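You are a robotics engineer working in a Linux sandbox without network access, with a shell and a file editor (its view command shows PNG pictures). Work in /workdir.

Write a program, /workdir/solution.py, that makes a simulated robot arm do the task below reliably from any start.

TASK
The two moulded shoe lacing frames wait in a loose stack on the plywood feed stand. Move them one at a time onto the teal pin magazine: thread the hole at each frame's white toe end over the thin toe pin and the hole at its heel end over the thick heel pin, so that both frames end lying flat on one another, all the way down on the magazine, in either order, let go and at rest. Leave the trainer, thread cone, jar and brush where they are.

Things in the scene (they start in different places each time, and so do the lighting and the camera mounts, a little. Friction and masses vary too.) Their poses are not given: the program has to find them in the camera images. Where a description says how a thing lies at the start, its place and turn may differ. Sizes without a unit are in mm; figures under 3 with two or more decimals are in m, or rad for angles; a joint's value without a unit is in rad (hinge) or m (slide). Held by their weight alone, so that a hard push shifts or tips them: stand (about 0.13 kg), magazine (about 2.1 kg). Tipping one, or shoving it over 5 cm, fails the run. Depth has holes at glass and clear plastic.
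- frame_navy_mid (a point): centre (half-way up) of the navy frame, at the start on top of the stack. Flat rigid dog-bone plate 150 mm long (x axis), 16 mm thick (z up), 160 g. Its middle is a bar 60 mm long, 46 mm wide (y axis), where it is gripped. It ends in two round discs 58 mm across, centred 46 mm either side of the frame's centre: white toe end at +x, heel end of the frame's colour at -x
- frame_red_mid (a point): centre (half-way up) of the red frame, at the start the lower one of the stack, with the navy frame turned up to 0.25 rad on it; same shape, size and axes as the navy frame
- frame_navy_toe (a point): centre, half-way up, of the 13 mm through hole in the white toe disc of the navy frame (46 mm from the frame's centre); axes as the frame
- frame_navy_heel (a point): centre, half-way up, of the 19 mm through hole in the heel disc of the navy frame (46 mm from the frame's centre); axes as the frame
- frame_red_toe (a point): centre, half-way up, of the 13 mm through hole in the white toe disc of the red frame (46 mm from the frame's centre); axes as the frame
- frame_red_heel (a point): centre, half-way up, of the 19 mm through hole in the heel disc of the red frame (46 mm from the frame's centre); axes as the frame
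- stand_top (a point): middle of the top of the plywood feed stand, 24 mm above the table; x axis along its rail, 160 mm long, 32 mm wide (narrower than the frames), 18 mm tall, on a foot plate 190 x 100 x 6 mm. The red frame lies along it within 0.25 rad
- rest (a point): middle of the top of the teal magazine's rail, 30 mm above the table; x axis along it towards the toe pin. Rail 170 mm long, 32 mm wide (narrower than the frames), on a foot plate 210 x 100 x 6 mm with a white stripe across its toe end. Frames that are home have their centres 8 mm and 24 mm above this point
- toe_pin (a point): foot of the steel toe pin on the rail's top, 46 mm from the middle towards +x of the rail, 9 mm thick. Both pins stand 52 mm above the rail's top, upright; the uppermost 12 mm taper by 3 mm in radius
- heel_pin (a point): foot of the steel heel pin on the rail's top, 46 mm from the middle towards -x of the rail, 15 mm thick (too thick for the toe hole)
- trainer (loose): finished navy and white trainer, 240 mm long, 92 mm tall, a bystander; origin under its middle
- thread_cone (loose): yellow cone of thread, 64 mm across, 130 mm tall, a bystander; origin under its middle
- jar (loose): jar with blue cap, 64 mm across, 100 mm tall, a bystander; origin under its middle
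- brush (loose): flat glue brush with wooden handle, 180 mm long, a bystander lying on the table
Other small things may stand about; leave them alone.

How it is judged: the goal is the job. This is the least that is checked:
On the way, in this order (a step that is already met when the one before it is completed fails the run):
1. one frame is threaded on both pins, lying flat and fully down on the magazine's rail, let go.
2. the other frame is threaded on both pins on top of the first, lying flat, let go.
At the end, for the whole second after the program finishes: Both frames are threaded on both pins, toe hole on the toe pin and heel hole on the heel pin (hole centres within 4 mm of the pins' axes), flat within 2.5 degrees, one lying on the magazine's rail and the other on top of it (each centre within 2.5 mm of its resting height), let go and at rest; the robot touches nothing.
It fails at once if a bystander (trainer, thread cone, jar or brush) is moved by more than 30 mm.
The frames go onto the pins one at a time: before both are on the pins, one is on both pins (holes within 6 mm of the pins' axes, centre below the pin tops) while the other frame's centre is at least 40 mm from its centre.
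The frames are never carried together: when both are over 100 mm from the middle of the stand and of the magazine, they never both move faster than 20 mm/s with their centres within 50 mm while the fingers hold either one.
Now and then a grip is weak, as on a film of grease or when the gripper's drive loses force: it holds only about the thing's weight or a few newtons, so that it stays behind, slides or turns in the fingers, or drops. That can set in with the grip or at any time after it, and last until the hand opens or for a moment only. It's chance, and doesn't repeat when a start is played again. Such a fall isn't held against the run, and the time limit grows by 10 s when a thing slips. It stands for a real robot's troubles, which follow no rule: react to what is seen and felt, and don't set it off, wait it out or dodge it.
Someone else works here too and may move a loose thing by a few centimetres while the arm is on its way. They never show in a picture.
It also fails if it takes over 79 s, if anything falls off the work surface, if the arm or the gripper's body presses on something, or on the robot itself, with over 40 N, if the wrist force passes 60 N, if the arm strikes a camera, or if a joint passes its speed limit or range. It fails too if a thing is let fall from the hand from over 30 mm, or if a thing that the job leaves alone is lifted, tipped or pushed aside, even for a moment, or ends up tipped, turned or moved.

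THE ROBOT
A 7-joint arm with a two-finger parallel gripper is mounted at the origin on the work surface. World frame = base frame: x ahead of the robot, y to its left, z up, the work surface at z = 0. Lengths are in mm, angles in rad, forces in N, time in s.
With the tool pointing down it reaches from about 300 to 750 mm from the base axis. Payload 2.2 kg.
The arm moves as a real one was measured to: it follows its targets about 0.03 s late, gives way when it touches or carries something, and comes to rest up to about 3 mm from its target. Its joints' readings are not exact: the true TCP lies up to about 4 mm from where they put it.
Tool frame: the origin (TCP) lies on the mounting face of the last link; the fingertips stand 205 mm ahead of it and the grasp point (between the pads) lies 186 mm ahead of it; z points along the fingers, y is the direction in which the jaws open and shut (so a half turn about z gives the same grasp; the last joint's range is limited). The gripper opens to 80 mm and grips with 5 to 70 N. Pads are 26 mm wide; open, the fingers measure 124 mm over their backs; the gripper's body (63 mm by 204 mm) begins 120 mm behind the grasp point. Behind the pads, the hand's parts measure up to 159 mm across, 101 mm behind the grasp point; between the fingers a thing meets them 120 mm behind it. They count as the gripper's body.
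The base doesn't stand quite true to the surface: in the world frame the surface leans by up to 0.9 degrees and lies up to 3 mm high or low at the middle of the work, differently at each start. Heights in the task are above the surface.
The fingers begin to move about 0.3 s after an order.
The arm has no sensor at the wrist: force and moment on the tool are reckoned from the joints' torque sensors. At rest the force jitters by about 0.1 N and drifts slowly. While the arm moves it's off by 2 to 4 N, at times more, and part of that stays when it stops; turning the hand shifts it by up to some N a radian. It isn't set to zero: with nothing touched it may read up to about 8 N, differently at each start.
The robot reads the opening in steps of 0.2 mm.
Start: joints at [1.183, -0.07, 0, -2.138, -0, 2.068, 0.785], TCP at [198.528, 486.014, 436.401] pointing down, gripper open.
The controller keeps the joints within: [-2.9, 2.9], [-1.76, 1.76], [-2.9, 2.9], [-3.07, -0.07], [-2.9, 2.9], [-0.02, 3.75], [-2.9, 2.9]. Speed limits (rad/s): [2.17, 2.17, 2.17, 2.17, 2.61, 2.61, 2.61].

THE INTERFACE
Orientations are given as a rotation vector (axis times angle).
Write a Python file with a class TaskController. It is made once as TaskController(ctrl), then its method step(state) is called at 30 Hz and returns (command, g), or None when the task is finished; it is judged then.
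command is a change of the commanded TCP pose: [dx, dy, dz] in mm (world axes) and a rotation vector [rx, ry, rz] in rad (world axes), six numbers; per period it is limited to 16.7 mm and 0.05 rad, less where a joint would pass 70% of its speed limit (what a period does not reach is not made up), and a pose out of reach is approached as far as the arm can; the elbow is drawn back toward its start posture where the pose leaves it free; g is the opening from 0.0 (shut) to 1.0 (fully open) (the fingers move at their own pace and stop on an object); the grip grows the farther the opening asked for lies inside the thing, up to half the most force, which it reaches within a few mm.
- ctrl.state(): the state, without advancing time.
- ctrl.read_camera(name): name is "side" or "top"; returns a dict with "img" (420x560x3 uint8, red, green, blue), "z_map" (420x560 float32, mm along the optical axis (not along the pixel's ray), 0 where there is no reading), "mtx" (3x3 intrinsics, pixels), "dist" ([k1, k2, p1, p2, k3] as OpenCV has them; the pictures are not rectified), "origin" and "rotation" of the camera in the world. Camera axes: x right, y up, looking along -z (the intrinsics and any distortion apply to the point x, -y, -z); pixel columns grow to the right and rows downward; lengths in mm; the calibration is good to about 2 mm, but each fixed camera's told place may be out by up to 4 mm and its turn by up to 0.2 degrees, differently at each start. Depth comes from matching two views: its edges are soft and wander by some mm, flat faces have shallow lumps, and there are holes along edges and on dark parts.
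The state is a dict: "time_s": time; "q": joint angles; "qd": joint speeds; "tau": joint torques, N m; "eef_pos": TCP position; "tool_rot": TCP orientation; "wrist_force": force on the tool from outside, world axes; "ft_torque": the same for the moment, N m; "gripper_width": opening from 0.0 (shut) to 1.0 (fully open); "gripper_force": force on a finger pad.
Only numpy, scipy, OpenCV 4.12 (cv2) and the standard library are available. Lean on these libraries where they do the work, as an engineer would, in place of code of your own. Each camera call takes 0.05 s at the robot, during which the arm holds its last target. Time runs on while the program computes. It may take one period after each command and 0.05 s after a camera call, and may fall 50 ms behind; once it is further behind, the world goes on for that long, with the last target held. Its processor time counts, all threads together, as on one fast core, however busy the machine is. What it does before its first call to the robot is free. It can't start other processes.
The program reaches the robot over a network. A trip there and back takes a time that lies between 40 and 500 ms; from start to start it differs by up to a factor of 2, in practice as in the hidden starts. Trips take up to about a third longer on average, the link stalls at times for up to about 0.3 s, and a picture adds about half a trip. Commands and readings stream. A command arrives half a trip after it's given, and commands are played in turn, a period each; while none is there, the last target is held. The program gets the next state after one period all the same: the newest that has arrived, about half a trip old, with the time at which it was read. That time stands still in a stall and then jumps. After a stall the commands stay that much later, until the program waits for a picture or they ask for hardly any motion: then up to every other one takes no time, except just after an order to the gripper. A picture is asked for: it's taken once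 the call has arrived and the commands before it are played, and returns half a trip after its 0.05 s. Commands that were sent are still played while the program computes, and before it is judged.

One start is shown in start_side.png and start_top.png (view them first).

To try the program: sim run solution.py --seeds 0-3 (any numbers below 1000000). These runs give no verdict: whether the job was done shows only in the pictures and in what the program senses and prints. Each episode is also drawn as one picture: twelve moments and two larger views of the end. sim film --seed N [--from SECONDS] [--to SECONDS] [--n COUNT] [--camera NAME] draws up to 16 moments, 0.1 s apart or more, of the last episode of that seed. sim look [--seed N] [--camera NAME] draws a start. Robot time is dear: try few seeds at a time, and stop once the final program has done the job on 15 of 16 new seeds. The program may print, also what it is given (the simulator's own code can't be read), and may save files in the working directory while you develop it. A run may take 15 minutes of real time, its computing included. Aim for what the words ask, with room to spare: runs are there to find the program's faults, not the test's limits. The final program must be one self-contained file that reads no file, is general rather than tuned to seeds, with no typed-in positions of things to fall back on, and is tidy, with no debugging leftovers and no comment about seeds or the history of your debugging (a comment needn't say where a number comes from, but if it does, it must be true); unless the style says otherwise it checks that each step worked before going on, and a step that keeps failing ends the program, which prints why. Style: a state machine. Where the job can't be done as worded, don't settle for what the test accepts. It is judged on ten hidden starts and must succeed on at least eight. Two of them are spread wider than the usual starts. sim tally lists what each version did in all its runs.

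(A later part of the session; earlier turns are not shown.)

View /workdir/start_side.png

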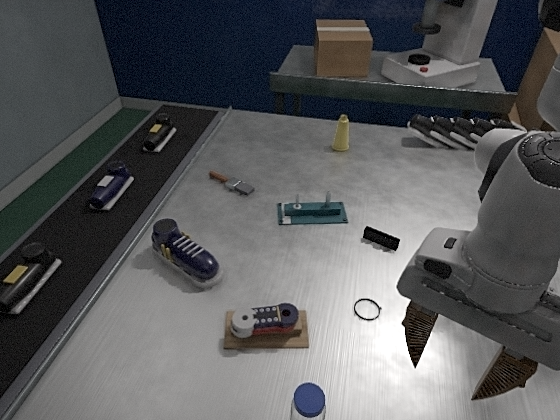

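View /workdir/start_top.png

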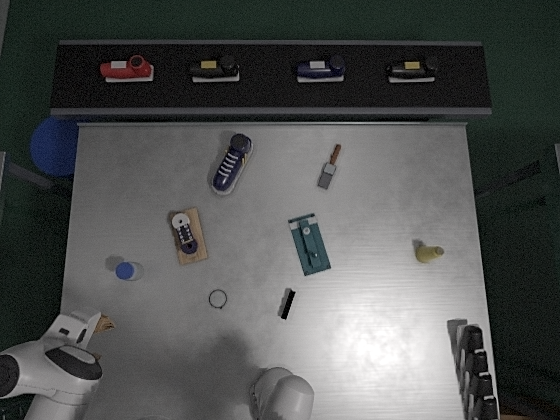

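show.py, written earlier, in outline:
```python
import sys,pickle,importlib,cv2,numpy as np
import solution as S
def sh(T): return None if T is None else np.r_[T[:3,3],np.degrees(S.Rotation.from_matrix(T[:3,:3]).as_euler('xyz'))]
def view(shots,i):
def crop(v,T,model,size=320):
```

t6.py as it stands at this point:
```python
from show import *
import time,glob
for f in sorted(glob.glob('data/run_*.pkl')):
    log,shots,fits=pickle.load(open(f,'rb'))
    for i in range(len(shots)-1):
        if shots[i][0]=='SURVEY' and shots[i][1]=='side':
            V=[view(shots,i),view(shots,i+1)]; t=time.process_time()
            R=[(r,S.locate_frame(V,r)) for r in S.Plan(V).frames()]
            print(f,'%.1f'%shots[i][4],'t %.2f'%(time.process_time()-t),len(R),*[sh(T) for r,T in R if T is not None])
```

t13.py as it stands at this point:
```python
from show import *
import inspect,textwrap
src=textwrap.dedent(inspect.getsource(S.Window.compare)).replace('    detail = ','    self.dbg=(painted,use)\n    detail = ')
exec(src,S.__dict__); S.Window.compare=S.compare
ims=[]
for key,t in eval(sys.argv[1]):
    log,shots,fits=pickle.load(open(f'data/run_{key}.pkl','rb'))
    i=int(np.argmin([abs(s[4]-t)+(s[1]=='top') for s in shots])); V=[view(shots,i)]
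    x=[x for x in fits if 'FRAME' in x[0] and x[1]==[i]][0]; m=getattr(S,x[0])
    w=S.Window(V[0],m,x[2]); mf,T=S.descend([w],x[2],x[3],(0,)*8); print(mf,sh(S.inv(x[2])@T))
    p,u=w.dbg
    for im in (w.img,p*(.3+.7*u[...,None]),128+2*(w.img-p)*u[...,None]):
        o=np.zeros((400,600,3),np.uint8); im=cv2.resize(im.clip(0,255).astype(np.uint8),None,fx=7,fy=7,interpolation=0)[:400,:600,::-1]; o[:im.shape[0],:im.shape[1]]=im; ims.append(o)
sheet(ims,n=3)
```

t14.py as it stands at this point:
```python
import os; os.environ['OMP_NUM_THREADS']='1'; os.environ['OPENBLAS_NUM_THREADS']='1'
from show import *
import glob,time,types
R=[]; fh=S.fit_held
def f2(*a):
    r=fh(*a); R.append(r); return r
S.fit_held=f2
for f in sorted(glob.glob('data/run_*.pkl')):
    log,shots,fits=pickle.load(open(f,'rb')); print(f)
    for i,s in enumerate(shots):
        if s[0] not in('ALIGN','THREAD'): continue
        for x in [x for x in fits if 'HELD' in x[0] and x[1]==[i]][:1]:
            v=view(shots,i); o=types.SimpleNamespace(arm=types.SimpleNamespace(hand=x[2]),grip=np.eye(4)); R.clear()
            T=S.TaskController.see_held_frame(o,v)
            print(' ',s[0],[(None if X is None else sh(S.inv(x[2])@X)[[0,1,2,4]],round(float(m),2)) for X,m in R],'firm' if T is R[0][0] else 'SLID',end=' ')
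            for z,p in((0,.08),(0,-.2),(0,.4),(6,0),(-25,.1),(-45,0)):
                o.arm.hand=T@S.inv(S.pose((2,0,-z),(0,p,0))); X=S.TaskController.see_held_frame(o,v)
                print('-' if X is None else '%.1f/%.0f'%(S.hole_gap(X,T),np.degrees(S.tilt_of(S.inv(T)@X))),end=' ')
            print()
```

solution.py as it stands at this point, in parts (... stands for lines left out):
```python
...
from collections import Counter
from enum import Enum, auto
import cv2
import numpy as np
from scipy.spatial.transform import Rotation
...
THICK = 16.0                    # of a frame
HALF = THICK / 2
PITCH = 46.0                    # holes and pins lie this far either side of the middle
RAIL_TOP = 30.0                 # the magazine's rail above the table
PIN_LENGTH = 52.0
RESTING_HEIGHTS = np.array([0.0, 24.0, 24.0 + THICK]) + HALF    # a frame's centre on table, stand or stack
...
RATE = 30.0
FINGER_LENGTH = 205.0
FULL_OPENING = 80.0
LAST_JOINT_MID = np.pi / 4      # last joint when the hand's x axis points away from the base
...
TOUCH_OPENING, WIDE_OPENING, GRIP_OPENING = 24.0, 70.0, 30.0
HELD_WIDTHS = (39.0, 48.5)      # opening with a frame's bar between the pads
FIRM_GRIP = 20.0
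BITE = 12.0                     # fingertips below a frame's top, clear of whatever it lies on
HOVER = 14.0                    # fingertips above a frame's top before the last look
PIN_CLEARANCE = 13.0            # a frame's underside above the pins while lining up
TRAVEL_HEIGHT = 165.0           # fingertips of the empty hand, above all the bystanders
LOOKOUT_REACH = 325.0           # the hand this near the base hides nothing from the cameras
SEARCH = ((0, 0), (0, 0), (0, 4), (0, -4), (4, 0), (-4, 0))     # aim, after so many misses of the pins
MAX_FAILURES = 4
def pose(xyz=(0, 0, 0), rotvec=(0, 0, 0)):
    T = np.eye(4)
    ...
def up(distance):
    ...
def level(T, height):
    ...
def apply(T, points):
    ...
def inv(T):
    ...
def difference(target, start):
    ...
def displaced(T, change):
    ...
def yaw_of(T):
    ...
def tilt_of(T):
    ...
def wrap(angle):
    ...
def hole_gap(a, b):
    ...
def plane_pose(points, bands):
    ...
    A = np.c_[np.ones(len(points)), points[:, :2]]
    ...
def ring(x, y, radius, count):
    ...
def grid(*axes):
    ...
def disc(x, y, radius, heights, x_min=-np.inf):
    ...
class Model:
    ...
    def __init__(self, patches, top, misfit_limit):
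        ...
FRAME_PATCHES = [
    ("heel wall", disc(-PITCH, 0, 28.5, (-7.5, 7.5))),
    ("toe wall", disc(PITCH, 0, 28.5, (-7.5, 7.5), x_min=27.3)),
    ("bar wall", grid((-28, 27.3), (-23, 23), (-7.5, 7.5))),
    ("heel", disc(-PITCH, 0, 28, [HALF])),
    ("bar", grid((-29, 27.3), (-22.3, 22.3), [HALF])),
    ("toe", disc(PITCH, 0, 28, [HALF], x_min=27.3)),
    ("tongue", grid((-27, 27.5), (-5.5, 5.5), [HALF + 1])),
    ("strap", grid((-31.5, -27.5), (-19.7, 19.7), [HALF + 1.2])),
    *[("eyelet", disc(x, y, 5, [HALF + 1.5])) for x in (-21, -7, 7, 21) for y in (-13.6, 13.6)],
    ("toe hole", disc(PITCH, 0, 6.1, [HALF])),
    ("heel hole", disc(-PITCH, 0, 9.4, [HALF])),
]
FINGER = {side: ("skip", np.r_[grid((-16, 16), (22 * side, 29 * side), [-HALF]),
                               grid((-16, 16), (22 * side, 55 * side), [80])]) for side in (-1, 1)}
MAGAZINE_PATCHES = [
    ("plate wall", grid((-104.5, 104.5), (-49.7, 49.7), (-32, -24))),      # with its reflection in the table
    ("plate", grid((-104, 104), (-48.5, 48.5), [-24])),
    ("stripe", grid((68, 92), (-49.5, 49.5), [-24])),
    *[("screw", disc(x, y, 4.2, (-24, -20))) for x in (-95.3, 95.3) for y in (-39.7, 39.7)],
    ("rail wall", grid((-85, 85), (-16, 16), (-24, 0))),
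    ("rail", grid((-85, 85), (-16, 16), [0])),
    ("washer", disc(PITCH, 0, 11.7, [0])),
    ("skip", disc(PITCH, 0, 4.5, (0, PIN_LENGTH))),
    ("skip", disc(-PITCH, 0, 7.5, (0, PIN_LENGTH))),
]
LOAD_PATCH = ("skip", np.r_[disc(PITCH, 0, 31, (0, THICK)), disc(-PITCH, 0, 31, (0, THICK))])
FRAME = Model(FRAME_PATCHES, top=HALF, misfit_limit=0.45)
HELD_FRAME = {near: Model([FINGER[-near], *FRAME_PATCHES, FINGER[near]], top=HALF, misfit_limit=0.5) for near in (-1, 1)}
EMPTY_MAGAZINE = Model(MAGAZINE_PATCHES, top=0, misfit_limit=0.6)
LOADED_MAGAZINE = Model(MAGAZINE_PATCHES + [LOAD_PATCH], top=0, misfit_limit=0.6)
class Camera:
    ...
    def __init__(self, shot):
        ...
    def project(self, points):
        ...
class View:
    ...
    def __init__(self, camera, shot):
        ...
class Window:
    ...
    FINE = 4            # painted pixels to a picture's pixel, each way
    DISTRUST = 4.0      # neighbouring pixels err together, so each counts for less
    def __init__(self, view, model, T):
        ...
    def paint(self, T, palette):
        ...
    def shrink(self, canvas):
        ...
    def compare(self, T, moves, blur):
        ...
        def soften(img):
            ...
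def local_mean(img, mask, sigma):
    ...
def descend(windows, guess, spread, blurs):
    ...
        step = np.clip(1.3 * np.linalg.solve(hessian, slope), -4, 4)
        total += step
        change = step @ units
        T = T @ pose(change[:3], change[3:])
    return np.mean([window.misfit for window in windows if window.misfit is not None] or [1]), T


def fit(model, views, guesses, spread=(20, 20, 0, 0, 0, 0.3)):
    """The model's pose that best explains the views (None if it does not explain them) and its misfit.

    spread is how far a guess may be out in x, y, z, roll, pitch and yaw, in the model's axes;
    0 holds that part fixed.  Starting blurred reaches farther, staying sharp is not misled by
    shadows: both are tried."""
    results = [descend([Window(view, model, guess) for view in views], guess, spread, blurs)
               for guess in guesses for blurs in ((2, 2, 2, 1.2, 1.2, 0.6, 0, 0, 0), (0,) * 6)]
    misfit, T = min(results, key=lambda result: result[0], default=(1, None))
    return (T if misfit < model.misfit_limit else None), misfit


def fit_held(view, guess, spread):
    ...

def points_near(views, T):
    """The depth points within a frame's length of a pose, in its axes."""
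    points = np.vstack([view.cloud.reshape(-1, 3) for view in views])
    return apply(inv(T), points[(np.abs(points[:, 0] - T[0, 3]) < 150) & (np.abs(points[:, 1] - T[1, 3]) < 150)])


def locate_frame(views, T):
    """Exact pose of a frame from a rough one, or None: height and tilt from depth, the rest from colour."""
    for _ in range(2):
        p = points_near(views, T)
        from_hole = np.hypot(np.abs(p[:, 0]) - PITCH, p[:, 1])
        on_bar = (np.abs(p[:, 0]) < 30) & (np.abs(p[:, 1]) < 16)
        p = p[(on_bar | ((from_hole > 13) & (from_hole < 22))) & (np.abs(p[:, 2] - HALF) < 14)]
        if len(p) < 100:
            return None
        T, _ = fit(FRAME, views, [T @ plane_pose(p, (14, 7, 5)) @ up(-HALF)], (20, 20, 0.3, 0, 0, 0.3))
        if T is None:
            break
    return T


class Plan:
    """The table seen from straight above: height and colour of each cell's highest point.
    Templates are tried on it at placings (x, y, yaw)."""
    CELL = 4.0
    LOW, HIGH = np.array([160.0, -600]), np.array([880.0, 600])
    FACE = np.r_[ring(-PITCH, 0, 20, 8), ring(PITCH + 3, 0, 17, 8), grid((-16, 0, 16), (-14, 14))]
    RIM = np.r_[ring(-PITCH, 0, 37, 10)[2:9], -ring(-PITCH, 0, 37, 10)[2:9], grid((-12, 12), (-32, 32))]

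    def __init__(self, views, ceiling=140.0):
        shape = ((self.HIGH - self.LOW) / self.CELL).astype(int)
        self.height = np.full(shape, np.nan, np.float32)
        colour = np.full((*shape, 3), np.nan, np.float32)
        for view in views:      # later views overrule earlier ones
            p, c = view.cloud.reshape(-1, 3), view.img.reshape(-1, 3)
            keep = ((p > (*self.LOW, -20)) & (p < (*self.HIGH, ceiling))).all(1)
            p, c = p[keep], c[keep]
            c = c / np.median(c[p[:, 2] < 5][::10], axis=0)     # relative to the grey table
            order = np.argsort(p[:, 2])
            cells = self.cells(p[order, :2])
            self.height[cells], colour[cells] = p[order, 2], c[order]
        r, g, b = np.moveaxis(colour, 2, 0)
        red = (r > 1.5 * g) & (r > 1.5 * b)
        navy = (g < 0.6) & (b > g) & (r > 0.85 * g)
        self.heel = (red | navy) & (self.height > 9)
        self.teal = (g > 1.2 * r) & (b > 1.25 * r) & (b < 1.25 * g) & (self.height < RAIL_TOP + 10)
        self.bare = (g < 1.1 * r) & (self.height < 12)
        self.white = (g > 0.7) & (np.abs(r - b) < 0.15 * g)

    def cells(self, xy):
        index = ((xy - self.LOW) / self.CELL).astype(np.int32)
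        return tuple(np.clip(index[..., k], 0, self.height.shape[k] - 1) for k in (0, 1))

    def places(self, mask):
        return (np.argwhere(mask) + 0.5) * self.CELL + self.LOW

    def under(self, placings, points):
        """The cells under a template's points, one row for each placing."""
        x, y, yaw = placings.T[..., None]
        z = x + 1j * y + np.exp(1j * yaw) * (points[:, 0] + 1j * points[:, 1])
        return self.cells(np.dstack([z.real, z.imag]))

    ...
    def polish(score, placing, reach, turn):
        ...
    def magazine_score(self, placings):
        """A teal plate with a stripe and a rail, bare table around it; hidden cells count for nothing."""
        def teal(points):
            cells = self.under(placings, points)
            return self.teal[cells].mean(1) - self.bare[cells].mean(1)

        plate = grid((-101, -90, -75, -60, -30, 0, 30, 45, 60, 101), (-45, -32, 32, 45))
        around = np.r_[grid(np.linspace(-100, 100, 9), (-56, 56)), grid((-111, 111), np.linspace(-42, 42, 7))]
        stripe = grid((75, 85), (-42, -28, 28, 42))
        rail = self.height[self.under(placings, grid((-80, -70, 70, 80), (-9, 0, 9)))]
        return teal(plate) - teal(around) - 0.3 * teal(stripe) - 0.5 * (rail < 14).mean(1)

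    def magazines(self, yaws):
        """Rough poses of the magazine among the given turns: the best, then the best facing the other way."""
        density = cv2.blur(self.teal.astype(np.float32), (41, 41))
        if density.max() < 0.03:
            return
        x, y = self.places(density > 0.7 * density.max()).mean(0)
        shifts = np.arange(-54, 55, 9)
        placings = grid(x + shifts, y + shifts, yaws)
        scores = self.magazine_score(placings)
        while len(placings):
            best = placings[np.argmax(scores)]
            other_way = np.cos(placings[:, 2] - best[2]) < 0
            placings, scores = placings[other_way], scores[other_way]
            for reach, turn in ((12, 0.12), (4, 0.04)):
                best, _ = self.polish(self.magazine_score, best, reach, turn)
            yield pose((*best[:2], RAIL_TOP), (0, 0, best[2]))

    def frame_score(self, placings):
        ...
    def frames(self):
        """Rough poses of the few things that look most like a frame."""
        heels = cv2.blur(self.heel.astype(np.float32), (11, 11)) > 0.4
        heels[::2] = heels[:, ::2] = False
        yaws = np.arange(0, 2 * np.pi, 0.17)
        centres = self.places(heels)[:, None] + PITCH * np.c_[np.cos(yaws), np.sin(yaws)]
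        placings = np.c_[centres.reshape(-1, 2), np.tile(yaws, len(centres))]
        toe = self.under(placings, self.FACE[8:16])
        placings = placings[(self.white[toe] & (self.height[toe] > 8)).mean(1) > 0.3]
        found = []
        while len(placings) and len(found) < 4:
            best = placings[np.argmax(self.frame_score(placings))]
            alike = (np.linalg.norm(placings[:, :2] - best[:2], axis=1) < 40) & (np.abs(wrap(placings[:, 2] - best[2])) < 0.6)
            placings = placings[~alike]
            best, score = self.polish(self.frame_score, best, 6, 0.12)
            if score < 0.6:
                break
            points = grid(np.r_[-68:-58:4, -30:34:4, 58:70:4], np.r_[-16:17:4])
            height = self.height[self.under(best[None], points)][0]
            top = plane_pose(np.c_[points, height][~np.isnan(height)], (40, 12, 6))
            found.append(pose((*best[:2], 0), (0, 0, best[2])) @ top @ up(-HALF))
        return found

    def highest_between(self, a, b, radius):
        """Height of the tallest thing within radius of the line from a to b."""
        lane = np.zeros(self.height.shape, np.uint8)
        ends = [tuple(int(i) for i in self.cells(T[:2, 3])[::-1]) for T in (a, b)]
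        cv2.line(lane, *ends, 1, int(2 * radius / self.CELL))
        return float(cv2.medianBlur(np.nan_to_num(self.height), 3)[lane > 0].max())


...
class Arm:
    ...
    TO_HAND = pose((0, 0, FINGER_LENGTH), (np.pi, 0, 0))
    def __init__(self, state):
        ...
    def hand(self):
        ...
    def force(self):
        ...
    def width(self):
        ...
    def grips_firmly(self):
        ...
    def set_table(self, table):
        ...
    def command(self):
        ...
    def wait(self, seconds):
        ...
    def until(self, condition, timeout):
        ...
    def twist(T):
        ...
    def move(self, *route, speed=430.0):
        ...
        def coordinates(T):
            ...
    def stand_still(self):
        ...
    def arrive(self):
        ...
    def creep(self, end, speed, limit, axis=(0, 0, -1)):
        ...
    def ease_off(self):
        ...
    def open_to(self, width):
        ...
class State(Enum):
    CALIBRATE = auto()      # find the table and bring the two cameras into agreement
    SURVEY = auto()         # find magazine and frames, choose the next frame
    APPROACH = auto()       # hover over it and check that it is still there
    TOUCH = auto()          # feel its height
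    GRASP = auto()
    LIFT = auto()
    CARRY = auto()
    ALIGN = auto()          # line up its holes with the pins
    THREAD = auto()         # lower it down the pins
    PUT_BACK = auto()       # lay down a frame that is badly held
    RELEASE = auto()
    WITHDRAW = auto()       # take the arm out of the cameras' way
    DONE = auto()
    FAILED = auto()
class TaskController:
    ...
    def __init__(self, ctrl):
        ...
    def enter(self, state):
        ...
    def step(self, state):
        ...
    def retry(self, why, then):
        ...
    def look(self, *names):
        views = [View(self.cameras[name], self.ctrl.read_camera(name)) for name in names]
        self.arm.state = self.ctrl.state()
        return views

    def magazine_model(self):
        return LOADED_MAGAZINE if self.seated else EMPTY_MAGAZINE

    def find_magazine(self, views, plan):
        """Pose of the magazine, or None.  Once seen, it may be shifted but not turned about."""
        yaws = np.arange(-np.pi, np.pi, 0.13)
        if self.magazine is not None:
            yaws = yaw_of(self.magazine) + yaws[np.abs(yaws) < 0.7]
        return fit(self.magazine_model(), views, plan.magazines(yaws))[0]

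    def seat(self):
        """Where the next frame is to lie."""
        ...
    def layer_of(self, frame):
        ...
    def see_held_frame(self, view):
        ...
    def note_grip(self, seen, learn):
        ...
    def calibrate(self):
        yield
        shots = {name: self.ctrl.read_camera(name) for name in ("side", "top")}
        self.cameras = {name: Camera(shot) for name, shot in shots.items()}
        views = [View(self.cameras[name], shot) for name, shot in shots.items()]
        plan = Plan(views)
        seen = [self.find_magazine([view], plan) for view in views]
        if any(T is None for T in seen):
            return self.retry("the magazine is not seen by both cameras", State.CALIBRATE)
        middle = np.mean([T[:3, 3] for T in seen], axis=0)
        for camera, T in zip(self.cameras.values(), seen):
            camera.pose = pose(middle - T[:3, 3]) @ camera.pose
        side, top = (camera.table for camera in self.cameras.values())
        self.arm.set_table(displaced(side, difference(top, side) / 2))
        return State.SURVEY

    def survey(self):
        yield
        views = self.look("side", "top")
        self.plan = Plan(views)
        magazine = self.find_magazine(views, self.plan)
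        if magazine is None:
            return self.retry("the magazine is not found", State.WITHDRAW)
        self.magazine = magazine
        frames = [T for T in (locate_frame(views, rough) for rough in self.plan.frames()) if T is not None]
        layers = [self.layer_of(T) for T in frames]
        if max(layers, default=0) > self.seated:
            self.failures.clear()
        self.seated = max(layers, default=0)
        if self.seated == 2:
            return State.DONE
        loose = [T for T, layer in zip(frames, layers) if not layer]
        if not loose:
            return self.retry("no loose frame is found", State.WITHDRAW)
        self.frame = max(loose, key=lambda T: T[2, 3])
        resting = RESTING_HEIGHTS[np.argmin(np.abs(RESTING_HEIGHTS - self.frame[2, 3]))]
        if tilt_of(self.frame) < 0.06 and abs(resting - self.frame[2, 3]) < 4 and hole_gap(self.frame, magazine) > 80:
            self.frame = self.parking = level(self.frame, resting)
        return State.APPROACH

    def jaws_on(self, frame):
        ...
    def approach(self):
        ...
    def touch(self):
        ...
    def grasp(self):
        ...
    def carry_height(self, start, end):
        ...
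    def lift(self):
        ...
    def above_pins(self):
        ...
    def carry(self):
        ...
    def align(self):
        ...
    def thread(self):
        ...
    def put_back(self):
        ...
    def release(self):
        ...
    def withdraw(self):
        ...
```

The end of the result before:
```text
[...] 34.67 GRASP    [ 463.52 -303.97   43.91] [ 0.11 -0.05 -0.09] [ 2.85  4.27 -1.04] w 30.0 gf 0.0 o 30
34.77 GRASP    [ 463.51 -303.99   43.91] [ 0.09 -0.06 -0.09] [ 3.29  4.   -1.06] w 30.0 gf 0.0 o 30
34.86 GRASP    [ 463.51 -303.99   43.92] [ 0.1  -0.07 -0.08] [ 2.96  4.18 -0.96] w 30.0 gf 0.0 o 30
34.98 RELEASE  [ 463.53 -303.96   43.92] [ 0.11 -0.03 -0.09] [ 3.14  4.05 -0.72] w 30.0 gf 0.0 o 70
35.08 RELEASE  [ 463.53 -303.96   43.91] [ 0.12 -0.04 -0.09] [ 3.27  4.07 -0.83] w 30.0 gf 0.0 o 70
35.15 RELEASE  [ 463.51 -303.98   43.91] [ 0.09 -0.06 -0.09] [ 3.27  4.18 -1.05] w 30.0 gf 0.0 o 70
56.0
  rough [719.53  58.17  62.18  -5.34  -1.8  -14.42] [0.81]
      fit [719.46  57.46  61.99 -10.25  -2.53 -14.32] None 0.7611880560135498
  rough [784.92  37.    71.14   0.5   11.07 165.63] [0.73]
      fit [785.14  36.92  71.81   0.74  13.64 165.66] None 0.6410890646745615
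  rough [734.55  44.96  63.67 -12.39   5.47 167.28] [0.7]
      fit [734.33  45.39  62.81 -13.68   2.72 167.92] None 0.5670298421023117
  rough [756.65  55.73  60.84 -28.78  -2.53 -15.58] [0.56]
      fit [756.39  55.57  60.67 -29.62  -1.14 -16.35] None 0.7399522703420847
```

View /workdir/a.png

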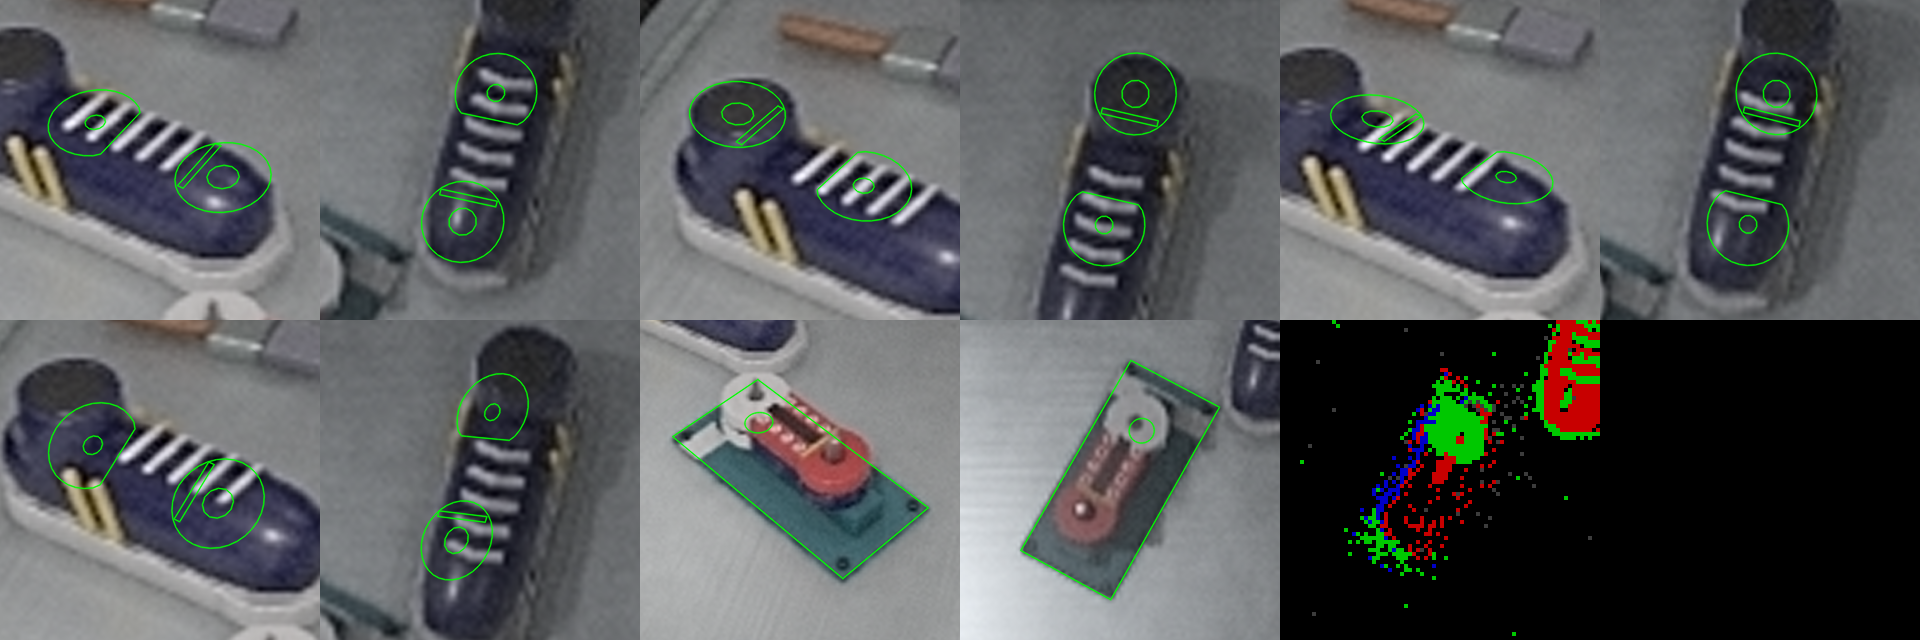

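```bash
cd /workdir; cat > t16.py <<'E'
from show import *
import glob,collections
D=collections.defaultdict(list)
for f in sorted(glob.glob('data/run_*.pkl')):
    log,shots,fits=pickle.load(open(f,'rb'))
    for name,idx,g,sp,T,m in fits:
        if T is None or len(idx)!=2: continue
        for i in idx:
            v=view(shots,i); c=v.cloud; tb=np.median(v.img[(abs(c[...,2])<5)&(abs(c[...,0]-520)<360)&(abs(c[...,1])<600)],0)
            def col(p):
                uv=np.round(v.camera.project(S.apply(T,p))).astype(int); return np.median(v.img[uv[:,1],uv[:,0]]/tb,0)
            n=shots[i][1]
            if 'MAG' in name:
                D['teal',n].append(col(S.grid(np.arange(-80,50,10),(42,),(-24,)))); D['table',n].append(col(S.grid(np.arange(-80,50,10),(62,),(-30,))))
            else:
                h=col(S.disc(-46,0,20,[8])); D['red' if h[0]>1.2*h[2] else 'navy',n].append(h); D['toe',n].append(col(S.disc(49,0,17,[8])))
for k in sorted(D):
    a=np.array(D[k]); r,g,b=a.T; q=lambda x:np.percentile(x,[0,10,90,100])
    print(k,len(a),'g',q(g),'g-r',q(g-r),'b-g',q(b-g))
E
python3 t16.py; sed -i 's/w=S.Window(V\[0\],m,x\[2\])/w=S.Window(V[0],m,x[2])/; s/x=\[x for x in fits if .FRAME. in x\[0\] and x\[1\]==\[i\]\]\[0\]; m=getattr(S,x\[0\])/x=[x for x in fits if "HELD" in x[0] and x[1]==[i]][0]; m=S.HELD_FRAME[1]/' t13.py; python3 t13.py "[('45577',15.5),('45577',64),('91477',44)]"
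```

View /workdir/a.png

```text
('navy', 'side') 73 g [0.31 0.37 0.59 0.73] g-r [-0.02 -0.02  0.    0.01] b-g [0.03 0.05 0.19 0.2 ]
('navy', 'top') 73 g [0.26 0.31 0.51 0.6 ] g-r [-0.06 -0.04  0.02  0.03] b-g [0.05 0.07 0.14 0.16]
('red', 'side') 63 g [0.47 0.47 0.66 0.81] g-r [-0.71 -0.64 -0.29 -0.18] b-g [-0.04 -0.02 -0.    0.01]
('red', 'top') 63 g [0.38 0.42 0.6  0.64] g-r [-0.6  -0.57 -0.39 -0.3 ] b-g [-0.04 -0.03  0.    0.01]
('table', 'side') 54 g [0.67 0.75 1.2  1.59] g-r [-0.03 -0.01  0.03  0.03] b-g [-0.01 -0.    0.01  0.03]
('table', 'top') 54 g [0.72 0.85 1.29 1.35] g-r [-0.   -0.    0.01  0.02] b-g [-0.01 -0.01  0.01  0.01]
('teal', 'side') 54 g [0.43 0.51 0.82 0.84] g-r [0.04 0.07 0.26 0.27] b-g [0.01 0.02 0.05 0.07]
('teal', 'top') 54 g [0.24 0.38 0.74 0.77] g-r [-0.06  0.04  0.19  0.21] b-g [0.01 0.02 0.05 0.07]
('toe', 'side') 136 g [0.98 1.05 1.35 1.45] g-r [-0.05 -0.04  0.01  0.03] b-g [-0.03 -0.03  0.    0.01]
('toe', 'top') 136 g [0.94 1.01 1.32 1.41] g-r [-0.06 -0.04  0.01  0.02] b-g [-0.05 -0.03  0.    0.01]
0.3938143386798215 [ 1.09 -0.98  0.   -0.    0.   -0.17]
0.4177062047936424 [-0.36  0.14 -0.   -0.    0.   -0.22]
0.3302694189333283 [ 0.3   0.79 -0.   -0.    0.    0.12]
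```

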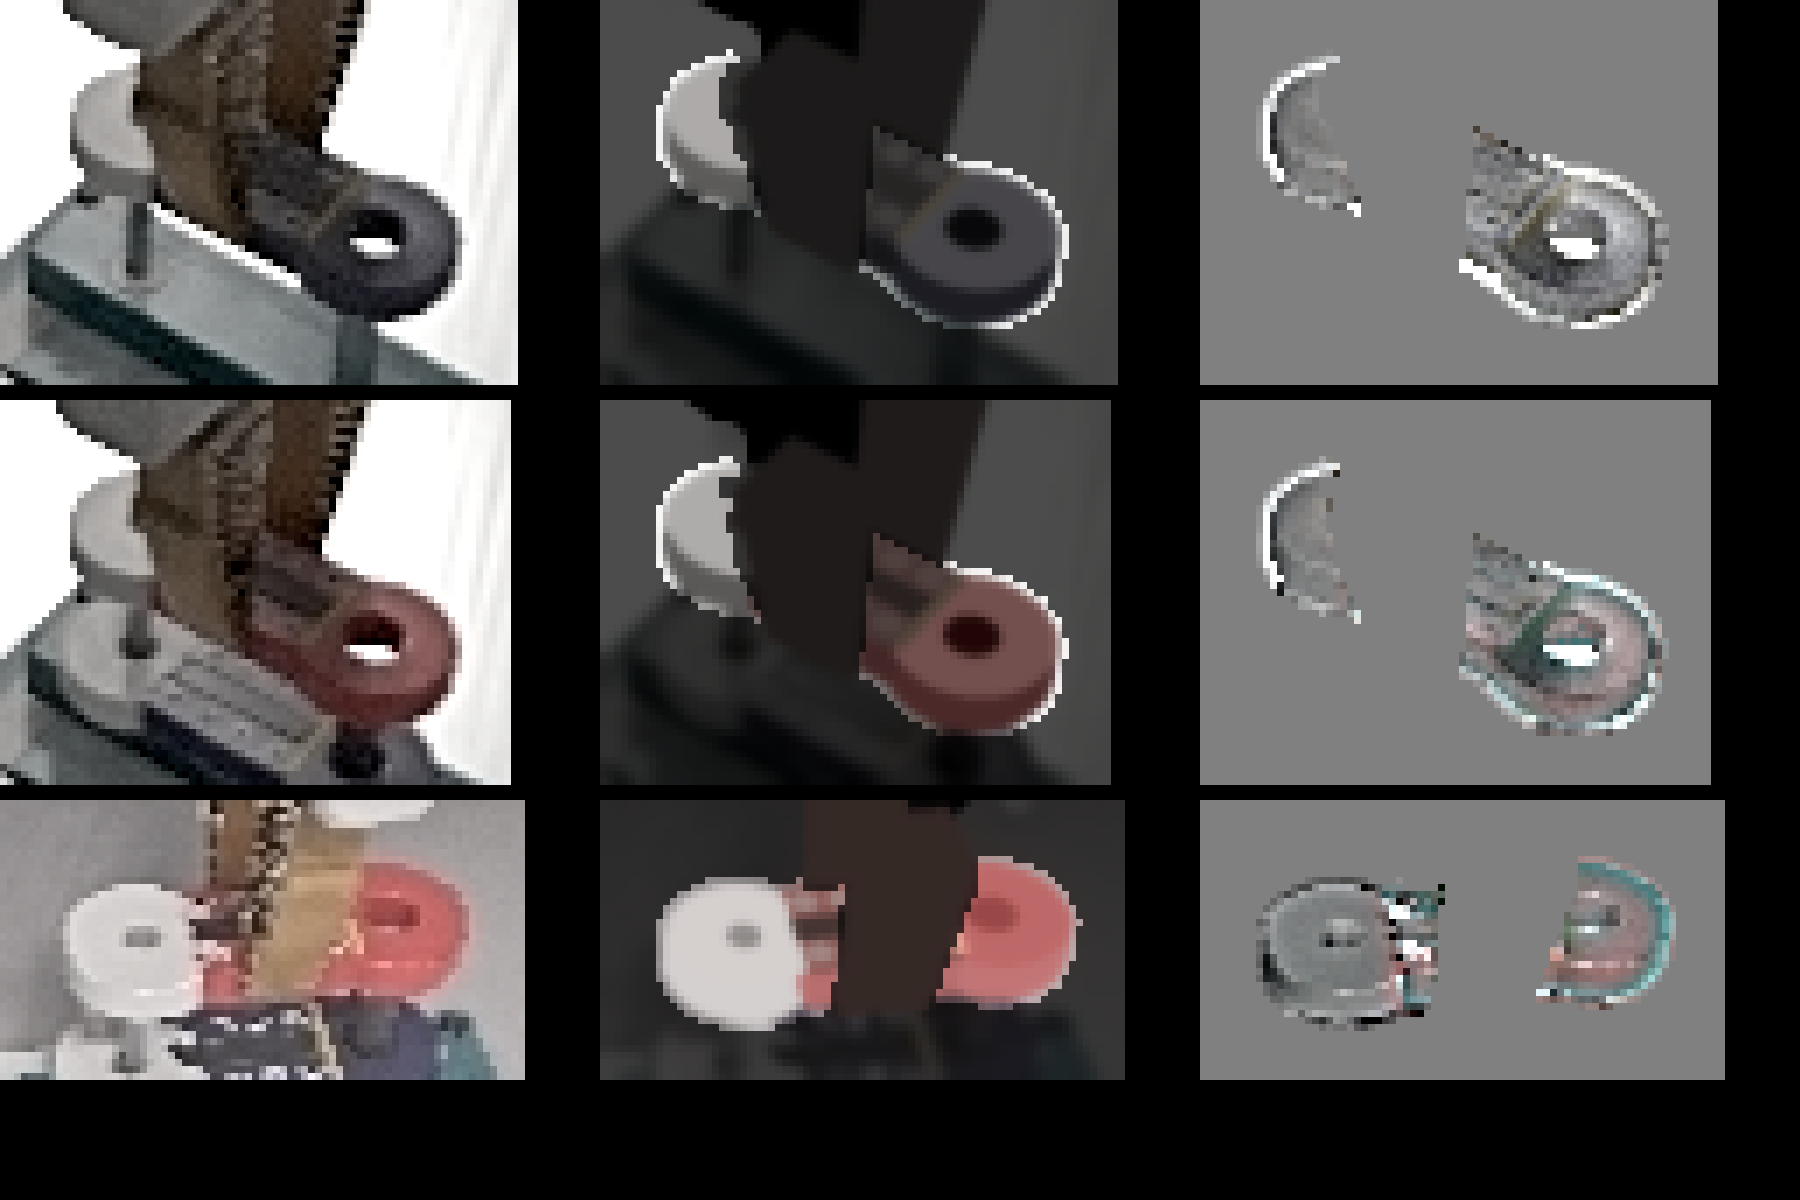

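```bash
cd /workdir; cp solution.py sol_v2.py; python3 - <<'E'
s=open('solution.py').read()
def rep(a,b,cnt=1):
    global s
    assert s.count(a)>=1,a
    s=s.replace(a,b)
def between(a,b,new):
    global s
    i=s.index(a); j=s.index(b,i); s=s[:i]+new+s[j:]
between('    def __init__(self, views, ceiling','    def cells(','''    def __init__(self, views, ceiling=140.0):
        layers = np.array([self.flatten(view, ceiling) for view in views])
        heights, (r, g, b) = layers[..., 0], np.moveaxis(layers[..., 1:], -1, 0)
        self.height = heights[-1]       # the last view is trusted most
        self.height = np.where(np.isnan(self.height), heights[0], self.height)

        def anywhere(mask):     # glare may bleach a thing in one view but not in the other
            return (mask & (np.abs(heights - self.height) < 8)).any(0)

        red = (r - g > 0.14) & (np.abs(b - g) < 0.08)
        navy = (g < 0.75) & (b - g > 0.025) & (g - r < 0.05)
        self.heel = anywhere(red | navy) & (self.height > 9)
        self.white = anywhere((g > 0.7) & (np.abs(r - b) < 0.15 * g))
        self.teal = anywhere((g - r > 0.08) & (b > g - 0.02) & (g < 1)) & (self.height < RAIL_TOP + 10)
        self.bare = ~self.teal & (self.height < 12)

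    def flatten(self, view, ceiling):
        """Height and colour (relative to the grey table) of each cell; NaN where the view shows nothing."""
        p, colour = view.cloud.reshape(-1, 3), view.img.reshape(-1, 3)
        keep = ((p > (*self.LOW, -20)) & (p < (*self.HIGH, ceiling))).all(1)
        p, colour = p[keep], colour[keep]
        colour = colour / np.median(colour[p[:, 2] < 5][::10], axis=0)
        order = np.argsort(p[:, 2])
        layer = np.full((*self.SHAPE, 4), np.nan, np.float32)
        layer[self.cells(p[order, :2])] = np.c_[p[order, 2], colour[order]]
        return layer

''')
rep('''    FACE = np.r_[''','''    SHAPE = tuple(((HIGH - LOW) / CELL).astype(int))
    FACE = np.r_[''')
rep('self.height.shape[k] - 1','self.SHAPE[k] - 1'); rep('np.zeros(self.height.shape, np.uint8)','np.zeros(self.SHAPE, np.uint8)')
between('        rail = self.height[self.under','        scores = self.magazine_score(placings)\n','''        rail = self.height[self.under(placings, grid((-80, -72, -64, -20, 0, 20, 64, 72, 80), (-11, 0, 11)))]
        beside = self.height[self.under(placings, np.r_[grid((-93, 93), (-12, -4, 4, 12)),
                                                        grid((-80, -72, -10, 0, 10, 72, 80), (-28, 28))])]
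        shape = (rail > 18).mean(1) - (rail < 12).mean(1) - (beside > 14).mean(1)
        return teal(plate) - teal(around) - 0.3 * teal(stripe) + 0.7 * shape

    def magazines(self, last):
        """Rough poses of the magazine: near its last pose if there is one, else one facing each way."""
        if last is None:
            density = cv2.blur(self.teal.astype(np.float32), (41, 41))
            (x, y), yaws = self.places(density >= 0.8 * density.max()).mean(0), np.arange(-np.pi, np.pi, 0.13)
        else:
            (x, y), yaws = last[:2, 3], yaw_of(last) + np.linspace(-0.6, 0.6, 13)
        shifts = np.arange(-63, 64, 9) if last is None else np.arange(-70, 71, 7)
        placings = grid(x + shifts, y + shifts, yaws)
''')
rep('def fit(model, views, guesses, spread=(20, 20, 0, 0, 0, 0.3)):','def fit(model, views, guesses, spread=(20, 20, 0, 0, 0, 0.3), slack=0.0):')
rep('misfit < model.misfit_limit else','misfit < model.misfit_limit + slack else')
between('    def find_magazine','    def seat(','''    def find_magazine(self, views, plan):
        return fit(self.magazine_model(), views, plan.magazines(self.magazine))[0]

''')
between('        plan = Plan(views)\n        seen =','        middle =','''        rough = list(Plan(views).magazines(None))
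        clearer, _ = min((fit(EMPTY_MAGAZINE, [view], rough) for view in views), key=lambda result: result[1])
        seen = [None] if clearer is None else [fit(EMPTY_MAGAZINE, [view], [clearer], slack=0.15)[0] for view in views]
        if any(T is None for T in seen):
            return self.retry("the magazine is not seen by both cameras", State.CALIBRATE)
        self.magazine = clearer
''')
rep('''        if len(p) < 100:
            return None
        T, _ = fit(FRAME, views, [T @ plane_pose(p, (14, 7, 5)) @ up(-HALF)], (20''','''        if len(p) < 100:
            return None
        top = plane_pose(p, (14, 7, 5))
        if FLAT(np.mean(np.abs(apply(inv(top), p)[:, 2]) < 4.5)):
            return None
        T, _ = fit(FRAME, views, [T @ top @ up(-HALF)], (20''')
rep('def locate_frame','FLAT = lambda x: x < 0.0\n\n\ndef locate_frame')
rep('len(found) < 4','len(found) < 6')
open('solution.py','w').write(s)
E
cat > t17.py <<'E'
import os; os.environ['OMP_NUM_THREADS']='1'; os.environ['OPENBLAS_NUM_THREADS']='1'
from show import *
import glob,time
from multiprocessing import Pool
def go(f):
    log,shots,fits=pickle.load(open(f,'rb')); out=[f]; rs=np.random.RandomState(1); loaded=False; FL=[]
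    S.FLAT=lambda x:FL.append(x)
    for i,s in enumerate(shots):
        if s[0]=='THREAD': loaded=True
        if s[1]=='top' or s[0] not in('SURVEY','ALIGN'): continue
        V=[view(shots,j) for j in ([i,i+1] if s[0]=='SURVEY' else [i])]
        M=[x[4] for x in fits if 'MAG' in x[0] and x[4] is not None and x[1] and x[1][0]<=i][-1]
        p=S.Plan(V,140 if len(V)>1 else 82); e=[]
        for blind in (0,1):
            if blind: p=S.Plan(V,140 if len(V)>1 else 82); p.teal[:]=False; p.bare=p.height<12
            for k in range(2):
                last=None if i==0 and not blind else M@S.pose((*rs.uniform(-35,35,2),0),(0,0,rs.uniform(-.2,.2)))
                e.append(min(S.hole_gap(r,M) for r in p.magazines(last)))
        l='  %.1f %s mag err %s'%(s[4],s[0],np.round(e).astype(int))
        if s[0]=='SURVEY':
            p=S.Plan(V)
            for r in p.frames():
                FL.clear(); T=S.locate_frame(V,r); l+=' %s%.2f/%.2f'%('*' if T is not None else '',p.frame_score(np.array([[r[0,3],r[1,3],S.yaw_of(r)]]))[0],FL[0] if FL else -1)
        out.append(l)
    return '\n'.join(out)
with Pool(4) as P: print('\n'.join(P.map(go,sorted(glob.glob('data/run_*.pkl')))))
E
python3 t17.py
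```

```text
data/run_37815.pkl
  0.5 SURVEY mag err [2 2 6 6] *1.00/0.88 0.83/0.64 0.70/0.51 0.79/0.71 0.57/0.79
  14.5 ALIGN mag err [1 1 3 3]
  16.1 ALIGN mag err [2 3 3 5]
  22.3 SURVEY mag err [0 0 6 8] *1.00/0.88 *0.93/0.93 0.76/0.78 0.78/0.71 0.72/0.55 0.56/0.53
  34.0 ALIGN mag err [4 4 4 6]
  41.9 SURVEY mag err [4 2 7 6] *0.96/0.92 *0.99/0.85 0.82/0.71 0.74/0.78 0.81/0.56 0.64/0.83
  53.5 ALIGN mag err [3 3 4 6]
  58.9 SURVEY mag err [3 4 3 3] *0.96/0.94 0.83/0.75 0.81/0.56 0.78/0.78 0.58/0.79
data/run_45577.pkl
  0.9 SURVEY mag err [2 2 4 4] *0.97/0.87 0.77/0.72 0.75/0.73 0.59/0.56
  15.7 ALIGN mag err [6 4 7 4]
  22.6 SURVEY mag err [1 1 2 3] *0.90/0.90 *0.97/0.90 0.81/0.75 0.82/0.74 0.42/0.48
  37.9 SURVEY mag err [3 4 6 6] *1.00/0.92 *0.88/0.93 0.79/0.73 0.82/0.77 0.52/0.84 0.63/0.74
  52.2 SURVEY mag err [4 3 1 9] *0.97/0.96 *0.97/0.92 0.81/0.74 0.71/0.80 0.58/0.60
  63.6 ALIGN mag err [ 9 13 86 10]
  70.1 SURVEY mag err [6 4 4 5] *0.97/0.95 0.83/0.73 0.83/0.73 0.58/0.59 0.61/0.86
data/run_46246.pkl
  0.8 SURVEY mag err [1 1 3 3] *0.97/0.88 0.72/0.75 0.83/0.52 0.73/0.77 0.52/0.57
  14.9 ALIGN mag err [2 6 7 5]
  21.7 SURVEY mag err [2 2 7 5] *0.97/0.91 *0.97/0.93 0.84/0.74 0.72/0.53 0.58/0.55 0.83/0.76
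  34.3 ALIGN mag err [ 2  2 25  1]
  40.9 SURVEY mag err [3 4 4 4] *0.97/0.92 0.86/0.72 0.79/0.76 0.75/0.55 0.58/0.53
data/run_53735.pkl
  1.0 SURVEY mag err [1 1 3 2] *1.00/0.84 0.78/0.74 0.81/0.61 0.71/0.76
  15.6 ALIGN mag err [1 3 4 5]
  23.1 SURVEY mag err [3 4 6 3] *0.93/0.91 *0.97/0.93 0.88/0.75 0.81/0.59 0.72/0.82
  36.5 SURVEY mag err [1 0 5 6] *0.97/0.94 *1.00/0.92 0.79/0.54 0.75/0.68 0.68/0.77 0.62/0.52
  48.8 ALIGN mag err [2 1 9 6]
  55.1 SURVEY mag err [3 2 8 5] *1.00/0.92 0.82/0.73 0.68/0.59 0.72/0.78 0.59/0.59
data/run_62936.pkl
  0.6 SURVEY mag err [ 2  2 11 10] *0.97/0.94 0.79/0.68 0.73/0.58 0.71/0.70 0.69/0.73
  13.7 ALIGN mag err [ 4  4 10  7]
  14.2 ALIGN mag err [ 8  4  9 21]
  14.7 ALIGN mag err [3 3 8 7]
  15.3 ALIGN mag err [ 5  3 10  8]
  16.5 ALIGN mag err [ 9  2  4 11]
  23.4 SURVEY mag err [2 2 7 8] *0.97/0.90 *0.83/0.92 0.79/0.79 0.77/0.73 0.67/0.52
  24.4 SURVEY mag err [4 3 6 5] *0.93/0.91 *0.86/0.87 0.80/0.68 0.59/0.74 0.56/0.52 0.64/0.67
  25.4 SURVEY mag err [3 2 5 9] *0.94/0.93 *0.95/0.85 0.88/0.73 0.71/0.75 0.63/0.57 0.58/0.80
  38.0 ALIGN mag err [ 4  4  3 35]
  44.9 SURVEY mag err [4 6 8 7] *0.90/0.79 0.82/0.70 0.64/0.74 0.59/0.63 0.53/0.52
  46.0 SURVEY mag err [4 4 8 8] *1.00/0.90 0.81/0.67 0.76/0.77 0.75/0.54 0.47/0.72 0.58/0.61
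data/run_63512.pkl
  0.8 SURVEY mag err [1 1 8 8] *0.94/0.94 0.72/0.73 0.77/0.79 0.76/0.54 0.57/0.88
  15.3 ALIGN mag err [ 4  3 47 23]
  16.9 ALIGN mag err [3 4 6 6]
  24.3 SURVEY mag err [6 6 7 5] *1.00/0.95 *0.97/0.93 0.79/0.69 0.70/0.78 0.73/0.52 0.58/0.49
  38.7 SURVEY mag err [3 3 5 4] *0.97/0.94 *0.97/0.91 0.90/0.66 0.78/0.54 0.70/0.72 0.59/0.59
  49.2 ALIGN mag err [ 6  4 12 20]
  56.2 SURVEY mag err [ 2  3  9 11] *1.00/0.96 0.84/0.70 0.67/0.76 0.70/0.55 0.55/0.85
  57.8 SURVEY mag err [2 2 9 8] *0.78/0.96 0.85/0.77 0.66/0.55 0.77/0.77 0.46/0.79
  59.2 SURVEY mag err [7 6 5 3] *0.96/0.95 0.75/0.74 0.75/0.77 0.79/0.52 0.57/0.80
  60.4 SURVEY mag err [3 3 6 6] *1.00/0.95 0.77/0.72 0.74/0.75 0.65/0.54 0.54/0.82 0.53/0.80
data/run_70076.pkl
  0.6 SURVEY mag err [1 1 5 7] *0.94/0.95 0.75/0.68 0.75/0.58 0.75/0.77
  15.3 ALIGN mag err [3 2 7 6]
  22.7 SURVEY mag err [5 4 6 7] *0.94/0.97 *0.94/0.95 0.82/0.72 0.81/0.56 0.81/0.78 0.55/0.84
  39.2 ALIGN mag err [ 5  6  9 35]
  45.9 SURVEY mag err [4 1 7 4] *0.97/0.93 0.84/0.69 0.78/0.57 0.77/0.79 0.50/0.74
data/run_71135.pkl
  0.7 SURVEY mag err [3 3 6 3] *0.97/0.93 0.76/0.73 0.77/0.57 0.73/0.78
  15.0 SURVEY mag err [1 3 4 6] *0.96/0.96 *0.97/0.92 0.78/0.79 0.82/0.78 0.77/0.54
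  27.3 ALIGN mag err [3 3 6 9]
  34.1 SURVEY mag err [3 2 3 2] *0.97/0.93 *0.97/0.92 0.76/0.77 0.68/0.79 0.63/0.56 0.57/0.57
  45.5 ALIGN mag err [ 7  7 24 11]
  51.7 SURVEY mag err [2 2 6 4] *0.97/0.88 0.78/0.73 0.73/0.55 0.69/0.77
data/run_79306.pkl
  0.5 SURVEY mag err [2 2 5 5] *0.94/0.92 0.81/0.69 0.70/0.54 0.71/0.76
  17.3 ALIGN mag err [2 2 7 7]
  25.2 SURVEY mag err [2 3 3 3] *0.93/0.88 *0.99/0.89 0.86/0.71 0.75/0.56 0.72/0.78
  30.9 SURVEY mag err [3 3 7 6] *1.00/0.88 *0.97/0.94 0.80/0.72 0.63/0.76 0.78/0.56 0.55/0.62
  47.4 ALIGN mag err [ 4  4 17  8]
  49.5 ALIGN mag err [2 2 5 6]
  56.0 SURVEY mag err [1 2 3 4] *0.93/0.93 0.78/0.69 0.64/0.52 0.64/0.75 0.69/0.78 0.63/0.88
data/run_79389.pkl
  0.8 SURVEY mag err [3 3 6 6] *0.95/0.95 0.74/0.76 0.68/0.57 0.54/0.74 0.71/0.77 0.70/0.77
  14.4 ALIGN mag err [2 3 5 6]
  21.7 SURVEY mag err [3 3 5 7] *0.93/0.90 *0.95/0.90 0.77/0.76 0.65/0.60 0.59/0.54
  34.1 ALIGN mag err [ 2  2 29 27]
  41.4 SURVEY mag err [4 1 4 4] *1.00/0.92 0.81/0.75 0.70/0.76 0.66/0.52 0.56/0.78 0.62/0.75
data/run_89314.pkl
  0.7 SURVEY mag err [3 3 5 5] *0.93/0.95 0.89/0.72 0.77/0.78 0.66/0.56 0.59/0.82
  13.6 ALIGN mag err [4 3 5 7]
  15.2 ALIGN mag err [7 3 7 9]
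  21.5 SURVEY mag err [3 3 3 4] *0.97/0.95 *0.95/0.94 0.80/0.72 0.67/0.55 0.71/0.78
  34.7 ALIGN mag err [ 4  3 26 22]
  40.2 SURVEY mag err [ 4  4 10  5] *0.93/0.93 0.73/0.72 0.63/0.79 0.67/0.60 0.72/0.72
data/run_91477.pkl
  0.8 SURVEY mag err [3 3 2 2] *0.97/0.90 0.89/0.71 0.74/0.52 0.76/0.76
  13.8 ALIGN mag err [4 3 9 7]
  15.2 ALIGN mag err [5 3 5 7]
  21.9 SURVEY mag err [4 3 6 5] *0.96/0.92 *0.95/0.92 0.73/0.80 0.79/0.76 0.66/0.60 0.53/0.64
  33.5 SURVEY mag err [3 4 6 6] *1.00/0.91 *0.96/0.94 0.85/0.76 0.77/0.54 0.73/0.77
  44.8 ALIGN mag err [5 5 6 5]
  50.3 SURVEY mag err [3 1 8 9] *0.98/0.85 0.76/0.72 0.68/0.75 0.74/0.55
data/run_92289.pkl
  0.8 SURVEY mag err [4 4 4 5] *0.91/0.90 0.81/0.77 0.58/0.52 0.74/0.71 0.60/0.62
  14.3 ALIGN mag err [ 4  4 10 35]
  21.7 SURVEY mag err [3 4 7 5] *0.96/0.91 *0.89/0.92 0.84/0.70 0.68/0.58 0.68/0.73
  33.8 ALIGN mag err [ 2  2 12 23]
  40.2 SURVEY mag err [1 2 5 9] *0.97/0.92 0.83/0.72 0.76/0.80 0.66/0.59 0.63/0.85
data/run_95528.pkl
  0.7 SURVEY mag err [3 3 6 7] *0.97/0.93 0.86/0.64 0.80/0.71 0.60/0.54 0.54/0.81 0.45/0.72
  15.5 SURVEY mag err [2 1 2 3] *1.00/0.94 *0.89/0.91 0.82/0.66 0.70/0.53 0.73/0.73 0.68/0.78
  27.6 ALIGN mag err [5 5 4 4]
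  34.4 SURVEY mag err [2 3 2 1] *0.98/0.95 *0.90/0.93 0.90/0.68 0.76/0.54 0.67/0.73 *0.62/0.60
  46.0 ALIGN mag err [4 5 8 4]
  52.3 SURVEY mag err [ 4  6  7 12] *0.91/0.94 0.89/0.73 0.70/0.56 0.75/0.78 0.40/0.85 0.51/0.73
```

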